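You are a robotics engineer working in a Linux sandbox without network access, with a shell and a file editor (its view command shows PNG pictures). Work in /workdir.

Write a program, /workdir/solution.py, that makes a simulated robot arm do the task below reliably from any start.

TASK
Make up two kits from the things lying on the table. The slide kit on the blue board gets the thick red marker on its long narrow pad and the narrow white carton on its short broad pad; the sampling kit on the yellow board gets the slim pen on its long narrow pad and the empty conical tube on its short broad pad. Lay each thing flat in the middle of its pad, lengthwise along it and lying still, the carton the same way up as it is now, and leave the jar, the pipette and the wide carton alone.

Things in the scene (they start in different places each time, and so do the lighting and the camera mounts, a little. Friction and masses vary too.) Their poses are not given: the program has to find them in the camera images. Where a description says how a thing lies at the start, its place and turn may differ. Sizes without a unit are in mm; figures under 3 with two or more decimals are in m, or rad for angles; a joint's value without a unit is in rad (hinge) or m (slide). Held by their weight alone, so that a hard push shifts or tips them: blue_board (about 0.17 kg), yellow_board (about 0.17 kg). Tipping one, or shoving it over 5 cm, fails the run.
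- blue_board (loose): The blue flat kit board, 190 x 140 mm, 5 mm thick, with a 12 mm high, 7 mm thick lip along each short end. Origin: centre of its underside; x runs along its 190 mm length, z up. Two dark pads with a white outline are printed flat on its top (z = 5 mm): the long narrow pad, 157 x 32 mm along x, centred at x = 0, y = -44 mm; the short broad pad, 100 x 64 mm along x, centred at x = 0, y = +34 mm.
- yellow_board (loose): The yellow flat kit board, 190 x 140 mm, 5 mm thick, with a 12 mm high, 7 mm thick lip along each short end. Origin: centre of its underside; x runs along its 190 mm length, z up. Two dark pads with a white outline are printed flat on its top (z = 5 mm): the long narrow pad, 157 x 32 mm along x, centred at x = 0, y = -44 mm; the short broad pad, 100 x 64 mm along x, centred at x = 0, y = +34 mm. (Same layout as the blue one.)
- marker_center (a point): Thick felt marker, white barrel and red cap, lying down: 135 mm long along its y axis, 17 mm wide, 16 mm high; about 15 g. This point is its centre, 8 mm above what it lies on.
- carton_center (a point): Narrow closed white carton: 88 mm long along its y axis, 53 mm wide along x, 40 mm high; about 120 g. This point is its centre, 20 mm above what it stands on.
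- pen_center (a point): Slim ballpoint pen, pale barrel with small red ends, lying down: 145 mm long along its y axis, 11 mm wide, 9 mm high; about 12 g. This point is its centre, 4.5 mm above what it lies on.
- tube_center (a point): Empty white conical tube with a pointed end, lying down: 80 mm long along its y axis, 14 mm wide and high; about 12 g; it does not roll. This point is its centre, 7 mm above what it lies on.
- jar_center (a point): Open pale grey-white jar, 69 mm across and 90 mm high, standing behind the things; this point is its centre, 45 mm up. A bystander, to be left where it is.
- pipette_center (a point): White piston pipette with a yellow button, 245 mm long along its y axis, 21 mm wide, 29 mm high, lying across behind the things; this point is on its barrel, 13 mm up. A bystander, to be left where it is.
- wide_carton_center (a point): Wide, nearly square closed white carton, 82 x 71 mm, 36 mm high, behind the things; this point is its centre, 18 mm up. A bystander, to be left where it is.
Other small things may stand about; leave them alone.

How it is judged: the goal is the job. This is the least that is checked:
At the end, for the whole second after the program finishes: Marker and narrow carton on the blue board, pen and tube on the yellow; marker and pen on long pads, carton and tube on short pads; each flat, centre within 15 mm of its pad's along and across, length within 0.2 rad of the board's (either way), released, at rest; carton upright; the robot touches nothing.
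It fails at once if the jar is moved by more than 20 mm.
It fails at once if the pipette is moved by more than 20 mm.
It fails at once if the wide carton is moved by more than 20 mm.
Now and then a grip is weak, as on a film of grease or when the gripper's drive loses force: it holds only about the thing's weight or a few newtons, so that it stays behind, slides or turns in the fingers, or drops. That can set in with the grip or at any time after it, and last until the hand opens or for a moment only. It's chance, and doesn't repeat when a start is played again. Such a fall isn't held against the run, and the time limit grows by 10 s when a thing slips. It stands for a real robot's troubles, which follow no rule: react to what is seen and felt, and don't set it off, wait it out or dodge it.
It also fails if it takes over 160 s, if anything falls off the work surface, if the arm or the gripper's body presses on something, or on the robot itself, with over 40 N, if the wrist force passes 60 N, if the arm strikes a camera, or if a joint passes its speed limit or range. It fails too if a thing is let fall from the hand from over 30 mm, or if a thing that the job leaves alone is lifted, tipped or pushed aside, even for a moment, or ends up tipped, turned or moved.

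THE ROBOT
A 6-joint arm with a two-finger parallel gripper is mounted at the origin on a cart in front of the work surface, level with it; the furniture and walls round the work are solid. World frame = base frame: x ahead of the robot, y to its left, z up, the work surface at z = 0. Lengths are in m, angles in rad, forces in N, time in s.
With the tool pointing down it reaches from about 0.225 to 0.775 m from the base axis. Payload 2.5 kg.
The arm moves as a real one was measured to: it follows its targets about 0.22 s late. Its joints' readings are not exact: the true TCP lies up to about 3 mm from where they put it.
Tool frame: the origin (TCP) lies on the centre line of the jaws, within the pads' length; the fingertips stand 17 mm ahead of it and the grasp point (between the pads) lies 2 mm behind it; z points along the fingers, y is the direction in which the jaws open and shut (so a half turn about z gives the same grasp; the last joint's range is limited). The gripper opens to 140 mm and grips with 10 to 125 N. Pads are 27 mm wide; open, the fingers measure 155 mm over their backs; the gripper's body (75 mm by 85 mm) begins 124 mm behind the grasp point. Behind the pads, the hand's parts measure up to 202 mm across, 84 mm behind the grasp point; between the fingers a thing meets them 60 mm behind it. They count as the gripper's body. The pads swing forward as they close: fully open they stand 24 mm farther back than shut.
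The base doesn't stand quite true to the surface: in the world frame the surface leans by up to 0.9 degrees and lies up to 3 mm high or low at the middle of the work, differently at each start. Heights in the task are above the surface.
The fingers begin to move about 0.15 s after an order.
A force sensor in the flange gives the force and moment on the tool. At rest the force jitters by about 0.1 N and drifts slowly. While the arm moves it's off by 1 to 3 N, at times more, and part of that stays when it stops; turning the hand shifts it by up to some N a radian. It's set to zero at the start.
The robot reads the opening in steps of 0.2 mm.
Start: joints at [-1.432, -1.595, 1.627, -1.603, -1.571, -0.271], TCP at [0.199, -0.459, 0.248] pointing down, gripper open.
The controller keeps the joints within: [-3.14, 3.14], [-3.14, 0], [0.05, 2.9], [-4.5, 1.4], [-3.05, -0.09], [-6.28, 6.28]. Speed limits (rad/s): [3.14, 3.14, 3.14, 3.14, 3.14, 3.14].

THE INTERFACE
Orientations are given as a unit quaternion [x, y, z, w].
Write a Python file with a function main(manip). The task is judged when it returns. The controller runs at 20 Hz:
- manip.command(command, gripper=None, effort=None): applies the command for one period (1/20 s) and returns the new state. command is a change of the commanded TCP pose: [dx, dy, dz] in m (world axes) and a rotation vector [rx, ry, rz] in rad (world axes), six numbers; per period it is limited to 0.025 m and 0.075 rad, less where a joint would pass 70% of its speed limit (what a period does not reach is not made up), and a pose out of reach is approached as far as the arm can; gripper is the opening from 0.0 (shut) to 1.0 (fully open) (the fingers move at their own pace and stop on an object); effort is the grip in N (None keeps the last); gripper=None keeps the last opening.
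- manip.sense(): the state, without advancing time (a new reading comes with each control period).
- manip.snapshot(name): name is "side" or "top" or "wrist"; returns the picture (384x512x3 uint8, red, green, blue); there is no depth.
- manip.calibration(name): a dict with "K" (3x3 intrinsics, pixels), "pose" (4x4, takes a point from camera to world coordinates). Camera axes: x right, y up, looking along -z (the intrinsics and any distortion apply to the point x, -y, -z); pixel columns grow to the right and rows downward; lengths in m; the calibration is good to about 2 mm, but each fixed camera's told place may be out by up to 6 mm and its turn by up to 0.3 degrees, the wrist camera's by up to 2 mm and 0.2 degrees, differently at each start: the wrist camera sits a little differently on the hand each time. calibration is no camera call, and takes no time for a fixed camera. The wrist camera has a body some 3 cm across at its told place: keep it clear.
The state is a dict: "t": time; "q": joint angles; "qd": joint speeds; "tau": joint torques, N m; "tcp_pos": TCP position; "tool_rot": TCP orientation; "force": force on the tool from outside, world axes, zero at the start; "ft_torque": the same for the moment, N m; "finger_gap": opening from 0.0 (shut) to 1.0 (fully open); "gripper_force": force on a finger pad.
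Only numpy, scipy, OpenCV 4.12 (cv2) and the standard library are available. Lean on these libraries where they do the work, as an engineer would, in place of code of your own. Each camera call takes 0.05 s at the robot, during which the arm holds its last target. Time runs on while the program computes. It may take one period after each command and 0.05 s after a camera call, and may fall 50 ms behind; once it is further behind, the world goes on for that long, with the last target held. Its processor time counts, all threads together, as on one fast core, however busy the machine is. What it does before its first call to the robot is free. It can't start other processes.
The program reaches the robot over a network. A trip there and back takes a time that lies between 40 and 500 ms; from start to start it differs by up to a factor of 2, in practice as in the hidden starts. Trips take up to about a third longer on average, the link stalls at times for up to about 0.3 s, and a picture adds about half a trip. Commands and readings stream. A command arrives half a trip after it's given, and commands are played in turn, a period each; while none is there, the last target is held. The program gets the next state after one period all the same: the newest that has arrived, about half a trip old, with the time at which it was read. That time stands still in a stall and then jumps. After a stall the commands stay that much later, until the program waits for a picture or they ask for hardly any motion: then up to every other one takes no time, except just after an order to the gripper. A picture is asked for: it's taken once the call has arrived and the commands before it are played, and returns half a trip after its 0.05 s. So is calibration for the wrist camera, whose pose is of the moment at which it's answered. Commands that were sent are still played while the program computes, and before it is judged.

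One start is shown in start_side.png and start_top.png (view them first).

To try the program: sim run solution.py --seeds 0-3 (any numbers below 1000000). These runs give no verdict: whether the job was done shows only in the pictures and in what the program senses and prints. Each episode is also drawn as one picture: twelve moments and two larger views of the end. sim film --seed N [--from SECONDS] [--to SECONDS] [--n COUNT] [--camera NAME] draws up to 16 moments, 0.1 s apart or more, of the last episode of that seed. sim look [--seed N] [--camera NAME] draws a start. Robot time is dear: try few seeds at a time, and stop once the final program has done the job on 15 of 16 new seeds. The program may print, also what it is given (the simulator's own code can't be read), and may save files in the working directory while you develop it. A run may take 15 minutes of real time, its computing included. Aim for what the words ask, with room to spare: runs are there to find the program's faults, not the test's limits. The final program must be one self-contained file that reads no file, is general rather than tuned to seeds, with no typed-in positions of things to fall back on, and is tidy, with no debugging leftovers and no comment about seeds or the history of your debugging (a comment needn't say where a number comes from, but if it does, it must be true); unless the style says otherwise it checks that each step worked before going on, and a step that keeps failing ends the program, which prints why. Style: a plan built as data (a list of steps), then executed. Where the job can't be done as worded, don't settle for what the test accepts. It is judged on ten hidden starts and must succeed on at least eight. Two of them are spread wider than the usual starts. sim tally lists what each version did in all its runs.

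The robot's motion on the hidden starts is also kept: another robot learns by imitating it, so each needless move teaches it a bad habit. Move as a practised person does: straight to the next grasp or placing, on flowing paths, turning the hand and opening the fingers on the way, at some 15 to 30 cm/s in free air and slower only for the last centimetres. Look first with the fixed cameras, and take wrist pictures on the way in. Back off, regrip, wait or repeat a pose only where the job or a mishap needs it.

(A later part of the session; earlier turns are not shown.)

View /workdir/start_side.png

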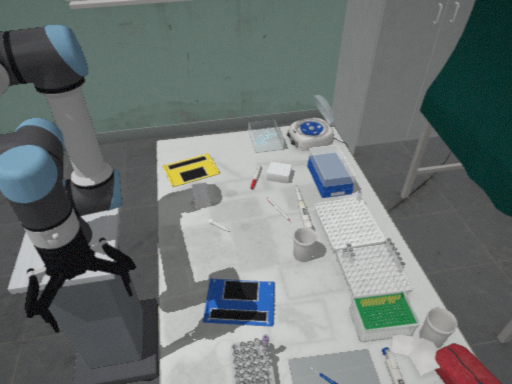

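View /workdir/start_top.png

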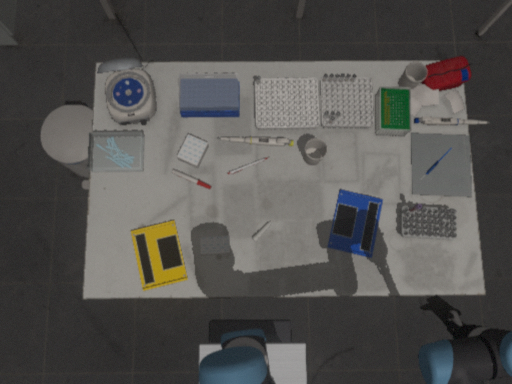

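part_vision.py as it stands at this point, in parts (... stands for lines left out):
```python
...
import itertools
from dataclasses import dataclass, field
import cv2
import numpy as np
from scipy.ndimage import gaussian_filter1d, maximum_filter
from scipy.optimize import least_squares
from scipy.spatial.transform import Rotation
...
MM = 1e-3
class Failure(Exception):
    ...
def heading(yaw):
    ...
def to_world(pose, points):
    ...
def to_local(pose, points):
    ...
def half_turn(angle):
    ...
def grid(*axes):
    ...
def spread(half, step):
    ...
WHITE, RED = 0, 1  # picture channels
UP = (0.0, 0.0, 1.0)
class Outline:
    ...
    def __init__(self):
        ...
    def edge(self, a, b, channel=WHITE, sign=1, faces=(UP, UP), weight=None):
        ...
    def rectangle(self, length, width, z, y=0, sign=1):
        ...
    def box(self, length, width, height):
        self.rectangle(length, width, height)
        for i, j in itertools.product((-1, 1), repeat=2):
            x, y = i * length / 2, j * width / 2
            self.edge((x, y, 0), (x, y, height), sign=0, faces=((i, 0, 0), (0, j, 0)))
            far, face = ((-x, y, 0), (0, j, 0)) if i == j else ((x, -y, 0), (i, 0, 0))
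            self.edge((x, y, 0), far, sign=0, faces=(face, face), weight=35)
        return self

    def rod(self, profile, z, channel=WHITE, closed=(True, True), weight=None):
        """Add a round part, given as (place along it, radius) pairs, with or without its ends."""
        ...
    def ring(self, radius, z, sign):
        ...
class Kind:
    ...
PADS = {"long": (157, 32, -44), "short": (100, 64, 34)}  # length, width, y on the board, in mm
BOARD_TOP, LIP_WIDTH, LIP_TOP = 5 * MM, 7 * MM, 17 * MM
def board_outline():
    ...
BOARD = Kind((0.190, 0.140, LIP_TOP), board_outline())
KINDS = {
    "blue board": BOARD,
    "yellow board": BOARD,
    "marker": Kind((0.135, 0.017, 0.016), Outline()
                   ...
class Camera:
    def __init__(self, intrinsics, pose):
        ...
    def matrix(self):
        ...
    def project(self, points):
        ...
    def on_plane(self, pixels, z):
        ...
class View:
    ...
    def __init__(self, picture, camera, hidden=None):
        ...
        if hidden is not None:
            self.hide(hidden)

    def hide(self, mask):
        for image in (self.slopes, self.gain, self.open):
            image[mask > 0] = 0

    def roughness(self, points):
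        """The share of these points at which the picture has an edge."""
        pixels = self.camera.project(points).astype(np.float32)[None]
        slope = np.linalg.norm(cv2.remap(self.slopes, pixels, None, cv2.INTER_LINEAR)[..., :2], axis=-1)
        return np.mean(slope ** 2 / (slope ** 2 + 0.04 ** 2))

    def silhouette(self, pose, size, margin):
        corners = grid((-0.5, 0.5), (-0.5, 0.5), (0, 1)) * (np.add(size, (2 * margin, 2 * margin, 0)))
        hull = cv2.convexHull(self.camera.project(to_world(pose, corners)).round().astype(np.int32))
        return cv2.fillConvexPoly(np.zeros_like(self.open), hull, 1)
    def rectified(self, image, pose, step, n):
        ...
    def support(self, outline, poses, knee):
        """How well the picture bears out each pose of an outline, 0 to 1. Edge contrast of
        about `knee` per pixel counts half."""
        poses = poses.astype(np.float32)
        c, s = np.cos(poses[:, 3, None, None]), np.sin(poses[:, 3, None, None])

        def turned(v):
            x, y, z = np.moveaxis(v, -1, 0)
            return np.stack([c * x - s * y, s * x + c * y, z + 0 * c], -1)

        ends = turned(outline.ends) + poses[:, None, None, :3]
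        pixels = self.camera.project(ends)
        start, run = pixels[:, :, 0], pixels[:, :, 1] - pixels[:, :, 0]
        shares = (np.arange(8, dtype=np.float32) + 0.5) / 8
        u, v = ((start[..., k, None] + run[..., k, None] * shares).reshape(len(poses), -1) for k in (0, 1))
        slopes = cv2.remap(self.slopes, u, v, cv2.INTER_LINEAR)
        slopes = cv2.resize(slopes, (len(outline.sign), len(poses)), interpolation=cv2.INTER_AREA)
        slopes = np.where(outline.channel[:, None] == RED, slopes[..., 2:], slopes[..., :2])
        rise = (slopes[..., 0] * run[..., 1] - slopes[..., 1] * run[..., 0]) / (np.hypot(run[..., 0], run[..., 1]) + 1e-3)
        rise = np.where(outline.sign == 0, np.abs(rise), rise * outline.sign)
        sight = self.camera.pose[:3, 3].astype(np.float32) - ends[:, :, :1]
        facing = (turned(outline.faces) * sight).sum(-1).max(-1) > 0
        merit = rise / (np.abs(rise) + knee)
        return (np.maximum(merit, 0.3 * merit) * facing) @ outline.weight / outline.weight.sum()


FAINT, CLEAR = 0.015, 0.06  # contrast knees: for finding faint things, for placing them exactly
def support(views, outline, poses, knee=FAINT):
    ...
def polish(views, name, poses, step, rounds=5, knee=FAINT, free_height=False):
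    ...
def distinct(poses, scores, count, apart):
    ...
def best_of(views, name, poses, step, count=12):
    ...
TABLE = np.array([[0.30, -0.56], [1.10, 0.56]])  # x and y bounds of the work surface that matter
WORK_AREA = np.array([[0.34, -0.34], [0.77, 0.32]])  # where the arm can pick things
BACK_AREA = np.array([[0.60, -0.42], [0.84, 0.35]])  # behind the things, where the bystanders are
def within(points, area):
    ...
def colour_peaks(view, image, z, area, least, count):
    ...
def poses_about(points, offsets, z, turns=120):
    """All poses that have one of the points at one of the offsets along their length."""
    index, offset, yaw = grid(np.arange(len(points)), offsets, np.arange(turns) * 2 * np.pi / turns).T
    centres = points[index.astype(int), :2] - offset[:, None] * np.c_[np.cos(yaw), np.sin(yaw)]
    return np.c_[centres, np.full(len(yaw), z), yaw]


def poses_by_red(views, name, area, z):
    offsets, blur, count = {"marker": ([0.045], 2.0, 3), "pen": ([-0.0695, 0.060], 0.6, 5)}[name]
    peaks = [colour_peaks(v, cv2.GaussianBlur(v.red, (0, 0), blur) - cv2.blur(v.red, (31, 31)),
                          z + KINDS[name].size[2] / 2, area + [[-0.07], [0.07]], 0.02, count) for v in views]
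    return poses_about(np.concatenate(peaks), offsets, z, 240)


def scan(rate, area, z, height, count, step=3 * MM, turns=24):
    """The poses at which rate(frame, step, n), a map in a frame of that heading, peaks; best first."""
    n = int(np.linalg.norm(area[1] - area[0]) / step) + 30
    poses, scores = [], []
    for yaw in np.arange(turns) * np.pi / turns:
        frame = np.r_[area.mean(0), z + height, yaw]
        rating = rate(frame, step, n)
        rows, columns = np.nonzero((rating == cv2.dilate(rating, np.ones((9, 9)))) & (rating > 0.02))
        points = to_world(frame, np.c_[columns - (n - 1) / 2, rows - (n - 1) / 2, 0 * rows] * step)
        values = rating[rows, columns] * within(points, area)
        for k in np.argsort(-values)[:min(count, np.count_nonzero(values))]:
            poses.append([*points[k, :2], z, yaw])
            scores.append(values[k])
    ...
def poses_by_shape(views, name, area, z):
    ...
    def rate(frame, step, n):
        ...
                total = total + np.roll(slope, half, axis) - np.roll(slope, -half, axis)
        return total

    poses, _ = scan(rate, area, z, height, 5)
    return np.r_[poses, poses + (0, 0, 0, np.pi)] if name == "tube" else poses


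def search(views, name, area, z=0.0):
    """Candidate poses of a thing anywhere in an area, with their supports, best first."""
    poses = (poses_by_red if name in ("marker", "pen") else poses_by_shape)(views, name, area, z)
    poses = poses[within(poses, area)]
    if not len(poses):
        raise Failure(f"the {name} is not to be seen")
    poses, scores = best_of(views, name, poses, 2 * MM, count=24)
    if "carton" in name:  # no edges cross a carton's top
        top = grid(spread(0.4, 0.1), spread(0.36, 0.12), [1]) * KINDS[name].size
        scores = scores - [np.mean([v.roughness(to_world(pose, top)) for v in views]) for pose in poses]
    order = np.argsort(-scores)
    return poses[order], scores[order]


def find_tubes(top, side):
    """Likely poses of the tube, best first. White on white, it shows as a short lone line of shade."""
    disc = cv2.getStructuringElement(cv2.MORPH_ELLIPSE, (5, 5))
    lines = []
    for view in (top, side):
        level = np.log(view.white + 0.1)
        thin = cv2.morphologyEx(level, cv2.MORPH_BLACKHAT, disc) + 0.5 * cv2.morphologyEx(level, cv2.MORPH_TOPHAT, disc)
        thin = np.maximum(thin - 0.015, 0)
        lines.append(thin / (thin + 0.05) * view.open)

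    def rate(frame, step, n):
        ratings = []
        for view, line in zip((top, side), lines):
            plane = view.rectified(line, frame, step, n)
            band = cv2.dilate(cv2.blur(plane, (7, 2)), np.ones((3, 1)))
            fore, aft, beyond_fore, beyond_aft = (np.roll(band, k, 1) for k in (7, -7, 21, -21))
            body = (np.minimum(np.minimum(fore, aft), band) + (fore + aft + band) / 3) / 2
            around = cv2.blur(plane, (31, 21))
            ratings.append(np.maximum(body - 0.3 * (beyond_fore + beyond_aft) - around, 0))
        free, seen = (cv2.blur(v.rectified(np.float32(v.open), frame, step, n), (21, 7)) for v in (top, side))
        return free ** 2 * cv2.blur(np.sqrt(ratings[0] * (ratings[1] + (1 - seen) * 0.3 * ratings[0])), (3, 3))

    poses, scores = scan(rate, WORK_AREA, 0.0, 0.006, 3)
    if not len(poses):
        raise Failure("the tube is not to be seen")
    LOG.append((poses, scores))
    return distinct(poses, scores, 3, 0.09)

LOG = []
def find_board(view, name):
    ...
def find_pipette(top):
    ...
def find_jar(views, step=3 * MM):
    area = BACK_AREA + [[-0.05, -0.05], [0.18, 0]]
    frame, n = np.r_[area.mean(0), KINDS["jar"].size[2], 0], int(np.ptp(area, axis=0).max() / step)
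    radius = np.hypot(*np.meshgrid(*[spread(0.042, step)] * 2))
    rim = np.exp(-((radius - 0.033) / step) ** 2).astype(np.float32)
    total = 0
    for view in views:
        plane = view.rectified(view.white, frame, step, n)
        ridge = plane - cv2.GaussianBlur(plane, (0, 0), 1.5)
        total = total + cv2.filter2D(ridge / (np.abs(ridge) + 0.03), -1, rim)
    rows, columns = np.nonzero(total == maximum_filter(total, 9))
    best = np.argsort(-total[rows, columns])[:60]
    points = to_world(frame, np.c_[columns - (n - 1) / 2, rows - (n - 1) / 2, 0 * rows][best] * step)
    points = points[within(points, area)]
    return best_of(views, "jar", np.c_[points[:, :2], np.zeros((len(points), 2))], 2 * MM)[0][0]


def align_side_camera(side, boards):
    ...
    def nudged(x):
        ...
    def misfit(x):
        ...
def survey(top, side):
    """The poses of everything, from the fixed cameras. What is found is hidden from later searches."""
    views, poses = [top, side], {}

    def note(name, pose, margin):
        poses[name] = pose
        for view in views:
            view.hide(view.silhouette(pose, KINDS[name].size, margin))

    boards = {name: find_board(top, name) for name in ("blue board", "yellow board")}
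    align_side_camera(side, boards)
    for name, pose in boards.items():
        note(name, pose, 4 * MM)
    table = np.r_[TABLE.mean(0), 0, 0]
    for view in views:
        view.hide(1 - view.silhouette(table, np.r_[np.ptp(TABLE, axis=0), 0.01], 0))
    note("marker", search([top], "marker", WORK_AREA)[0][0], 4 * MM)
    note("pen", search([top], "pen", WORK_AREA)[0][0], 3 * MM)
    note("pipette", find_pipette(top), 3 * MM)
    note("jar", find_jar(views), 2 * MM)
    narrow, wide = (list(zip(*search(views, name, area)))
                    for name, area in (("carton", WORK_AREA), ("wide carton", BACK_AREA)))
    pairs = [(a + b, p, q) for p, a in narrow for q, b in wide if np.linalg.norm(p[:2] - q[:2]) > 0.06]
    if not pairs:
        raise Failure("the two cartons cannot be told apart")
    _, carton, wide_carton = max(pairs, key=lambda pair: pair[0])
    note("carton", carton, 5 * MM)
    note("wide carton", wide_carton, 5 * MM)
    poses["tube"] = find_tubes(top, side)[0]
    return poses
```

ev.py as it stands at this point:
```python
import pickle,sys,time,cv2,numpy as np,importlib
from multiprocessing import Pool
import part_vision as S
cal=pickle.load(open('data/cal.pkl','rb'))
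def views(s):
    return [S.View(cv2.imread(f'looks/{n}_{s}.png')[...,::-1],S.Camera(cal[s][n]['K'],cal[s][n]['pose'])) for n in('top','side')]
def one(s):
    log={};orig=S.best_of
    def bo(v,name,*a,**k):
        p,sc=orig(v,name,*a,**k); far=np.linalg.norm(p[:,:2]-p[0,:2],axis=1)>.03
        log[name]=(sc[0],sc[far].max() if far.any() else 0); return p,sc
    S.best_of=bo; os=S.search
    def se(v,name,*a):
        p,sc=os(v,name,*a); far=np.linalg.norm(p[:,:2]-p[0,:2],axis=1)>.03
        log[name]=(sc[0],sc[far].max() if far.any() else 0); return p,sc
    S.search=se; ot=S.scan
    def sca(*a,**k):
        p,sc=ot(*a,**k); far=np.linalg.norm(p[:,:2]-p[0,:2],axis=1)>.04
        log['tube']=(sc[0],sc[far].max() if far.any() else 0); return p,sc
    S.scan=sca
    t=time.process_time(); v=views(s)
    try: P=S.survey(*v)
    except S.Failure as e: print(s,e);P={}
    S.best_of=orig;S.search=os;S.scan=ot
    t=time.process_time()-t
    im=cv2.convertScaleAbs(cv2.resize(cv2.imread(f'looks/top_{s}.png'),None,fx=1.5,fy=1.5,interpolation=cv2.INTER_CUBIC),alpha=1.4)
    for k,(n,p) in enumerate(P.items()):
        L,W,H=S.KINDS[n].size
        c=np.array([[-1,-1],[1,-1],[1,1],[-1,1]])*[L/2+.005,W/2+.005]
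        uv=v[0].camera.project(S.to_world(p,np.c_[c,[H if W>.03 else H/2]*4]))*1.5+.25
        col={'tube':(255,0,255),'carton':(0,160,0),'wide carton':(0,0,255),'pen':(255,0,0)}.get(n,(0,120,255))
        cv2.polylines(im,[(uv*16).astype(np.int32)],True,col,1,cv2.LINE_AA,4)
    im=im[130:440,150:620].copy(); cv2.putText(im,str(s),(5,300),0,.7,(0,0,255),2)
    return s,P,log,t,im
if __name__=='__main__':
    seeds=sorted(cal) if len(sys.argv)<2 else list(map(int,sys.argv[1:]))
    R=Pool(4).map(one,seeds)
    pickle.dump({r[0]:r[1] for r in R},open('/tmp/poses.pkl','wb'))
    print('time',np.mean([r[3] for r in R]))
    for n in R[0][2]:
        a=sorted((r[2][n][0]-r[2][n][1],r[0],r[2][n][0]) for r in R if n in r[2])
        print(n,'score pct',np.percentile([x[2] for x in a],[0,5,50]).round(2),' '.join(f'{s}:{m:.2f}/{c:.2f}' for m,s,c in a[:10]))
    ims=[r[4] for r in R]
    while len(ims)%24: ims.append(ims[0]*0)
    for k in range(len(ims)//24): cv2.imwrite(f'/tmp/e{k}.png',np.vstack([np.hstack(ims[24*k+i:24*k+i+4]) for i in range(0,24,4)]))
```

```bash
cd /workdir; python3 - <<'E'
s=open('part_vision.py').read()
s=s.replace("area = BACK_AREA + [[-0.05, -0.05], [0.18, 0]]","area = BACK_AREA + [[-0.05, -0.05], [0.16, -0.13]]")
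s=s.replace("""            self.edge((x, y, 0), far, sign=0, faces=(face, face), weight=35)
""","""            self.edge((x, y, 0), far, sign=0, faces=(face, face), weight=35)
            # an edge that runs on past a corner counts against the box
            self.edge((x + 6 * i, y, height), (x + 26 * i, y, height), sign=-i * j, weight=-14)
            self.edge((x, y + 6 * j, height), (x, y + 26 * j, height), sign=i * j, weight=-14)
""")
s=s.replace("/ outline.weight.sum()","/ outline.weight.clip(0).sum()")
s=s.replace("""    def roughness(self, points):
        \"\"\"The share of these points at which the picture has an edge.\"\"\"
        pixels = self.camera.project(points).astype(np.float32)[None]
        slope = np.linalg.norm(cv2.remap(self.slopes, pixels, None, cv2.INTER_LINEAR)[..., :2], axis=-1)
""","""    def sample(self, image, points):
        return cv2.remap(image, self.camera.project(points).astype(np.float32)[None], None, cv2.INTER_LINEAR)[0]

    def roughness(self, points):
        \"\"\"The share of these points at which the picture has an edge.\"\"\"
        slope = np.linalg.norm(self.sample(self.slopes, points)[:, :2], axis=1)
""")
a=s.index("def poses_by_red"); b=s.index("def scan")
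s=s[:a]+'''def poses_by_red(views, name, area, z):
    """Poses that put all of the thing's red spots on red."""
    spots, blur = {"marker": ([0.032, 0.045, 0.058], 1.5), "pen": ([-0.0695, 0.060], 0.6)}[name]
    view, height = views[0], KINDS[name].size[2] / 2
    red = (cv2.GaussianBlur(view.red, (0, 0), blur) - cv2.blur(view.red, (41, 41))) * view.open
    poses = poses_about(colour_peaks(view, red, z + height, area + [[-0.07], [0.07]], 0.02, 6), spots, z, 240)
    if not len(poses):
        return poses
    along = np.c_[np.cos(poses[:, 3]), np.sin(poses[:, 3]), 0 * poses[:, 3]]
    red = cv2.dilate(red, np.ones((2, 2)))
    least = np.min([view.sample(red, poses[:, :3] + spot * along + (0, 0, height)) for spot in spots], 0)
    return poses[least > 0.5 * least.max()]


'''+s[b:]
a=s.index("    narrow, wide = "); b=s.index('    poses["tube"]')
s=s[:a]+'''    narrow, wide = (list(zip(*search(views, name, area)))
                    for name, area in (("carton", WORK_AREA), ("wide carton", BACK_AREA)))
    pairs = [(a + b, q) for p, a in narrow for q, b in wide if np.linalg.norm(p[:2] - q[:2]) > 0.06]
    if not pairs:
        raise Failure("the two cartons cannot be told apart")
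    note("wide carton", max(pairs, key=lambda pair: pair[0])[1], 5 * MM)
    note("carton", ranked(views, "carton", np.array([pose for pose, _ in narrow]))[0][0], 5 * MM)
'''+s[b:]
a=s.index("def search"); b=s.index("def find_tubes")
s=s[:a]+'''def ranked(views, name, poses):
    """The best of these poses, polished, with their supports, best first."""
    poses, scores = best_of(views, name, poses, 2 * MM, count=40 if "carton" in name else 16)
    if "carton" in name:  # no edges cross a carton's top
        top = grid(spread(0.4, 0.1), spread(0.36, 0.12), [1]) * KINDS[name].size
        scores = scores - [0.7 * np.mean([v.roughness(to_world(pose, top)) for v in views]) for pose in poses]
    order = np.argsort(-scores)
    return poses[order], scores[order]


def search(views, name, area, z=0.0):
    """Candidate poses of a thing anywhere in an area, with their supports, best first."""
    poses = (poses_by_red if name in ("marker", "pen") else poses_by_shape)(views, name, area, z)
    poses = poses[within(poses, area)]
    if not len(poses):
        raise Failure(f"the {name} is not to be seen")
    return ranked(views, name, poses)


'''+s[b:]
s=s.replace("    LOG.append((poses, scores))\n","").replace("\nLOG = []\n","")
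open('part_vision.py','w').write(s)
s=open('ev.py').read()
s=s.replace("S.search","S.ranked")
open('ev.py','w').write(s)
E
cp /tmp/poses.pkl /tmp/old.pkl
cat > diff.py <<'E'
import pickle,numpy as np
A=pickle.load(open('/tmp/old.pkl','rb'));B=pickle.load(open('/tmp/poses.pkl','rb'))
for n in A[0]:
    print(n,[s for s in B if s in A and (n not in B[s] or np.linalg.norm(A[s][n][:2]-B[s][n][:2])>.012 or (n!='jar' and abs(np.sin(A[s][n][3]-B[s][n][3]))>.15))])
E
export OMP_NUM_THREADS=1 OPENBLAS_NUM_THREADS=1; python3 ev.py; python3 diff.py
```

View /tmp/e3.png

View /tmp/e4.png

View /tmp/e5.png

```text
time 0.8019083509130434
blue board score pct [0.41 0.44 0.67] 143:0.05/0.52 121:0.09/0.53 70:0.09/0.48 26:0.10/0.55 133:0.12/0.51 56:0.13/0.58 107:0.15/0.56 145:0.41/0.41 41:0.41/0.41 10:0.41/0.41
yellow board score pct [0.39 0.42 0.48] 154:0.12/0.56 22:0.39/0.39 115:0.40/0.40 142:0.41/0.41 147:0.41/0.41 39:0.41/0.41 106:0.41/0.41 124:0.41/0.41 7:0.42/0.42 12:0.42/0.42
marker score pct [0.49 0.55 0.73] 155:0.04/0.49 143:0.05/0.54 82:0.06/0.54 12:0.07/0.59 6:0.08/0.52 16:0.09/0.61 39:0.09/0.51 79:0.10/0.50 32:0.11/0.50 62:0.11/0.56
pen score pct [0.28 0.37 0.55] 51:0.28/0.28 8:0.32/0.32 93:0.32/0.32 35:0.34/0.34 15:0.34/0.34 158:0.35/0.35 62:0.37/0.37 153:0.37/0.37 61:0.37/0.37 150:0.37/0.37
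pipette score pct [0.42 0.49 0.64] 155:0.00/0.52 33:0.00/0.50 4:0.01/0.48 111:0.01/0.46 95:0.02/0.49 24:0.03/0.43 123:0.04/0.65 32:0.05/0.48 150:0.05/0.50 136:0.05/0.56
jar score pct [0.39 0.45 0.51] 151:0.00/0.39 111:0.01/0.42 45:0.01/0.47 4:0.01/0.41 96:0.02/0.47 138:0.02/0.47 136:0.02/0.40 999:0.02/0.47 148:0.03/0.49 48:0.04/0.53
tube score pct [0.16 0.24 0.4 ] 143:0.01/0.39 65:0.01/0.16 132:0.03/0.26 102:0.05/0.22 120:0.06/0.17 2:0.06/0.32 4:0.06/0.54 154:0.07/0.29 152:0.08/0.22 123:0.09/0.30
carton score pct [0.32 0.41 0.53] 999:0.02/0.32 90:0.02/0.35 117:0.04/0.32 94:0.06/0.39 151:0.08/0.34 4:0.11/0.41 24:0.15/0.38 120:0.16/0.41 114:0.17/0.39 154:0.17/0.42
wide carton score pct [0.39 0.47 0.54] 150:0.03/0.49 64:0.07/0.49 114:0.07/0.45 4:0.09/0.46 16:0.10/0.50 51:0.10/0.51 95:0.11/0.49 8:0.12/0.54 126:0.12/0.52 7:0.13/0.51
blue board []
yellow board []
marker []
pen [51, 61, 153]
pipette [61, 153]
jar [4, 17, 22, 24, 26, 40, 41, 45, 53, 57, 61, 62, 66, 72, 78, 80, 93, 96, 105, 107, 111, 115, 124, 127, 136, 142, 151]
carton [64, 90]
wide carton [118]
tube [2, 22, 31, 61, 132, 153]
```

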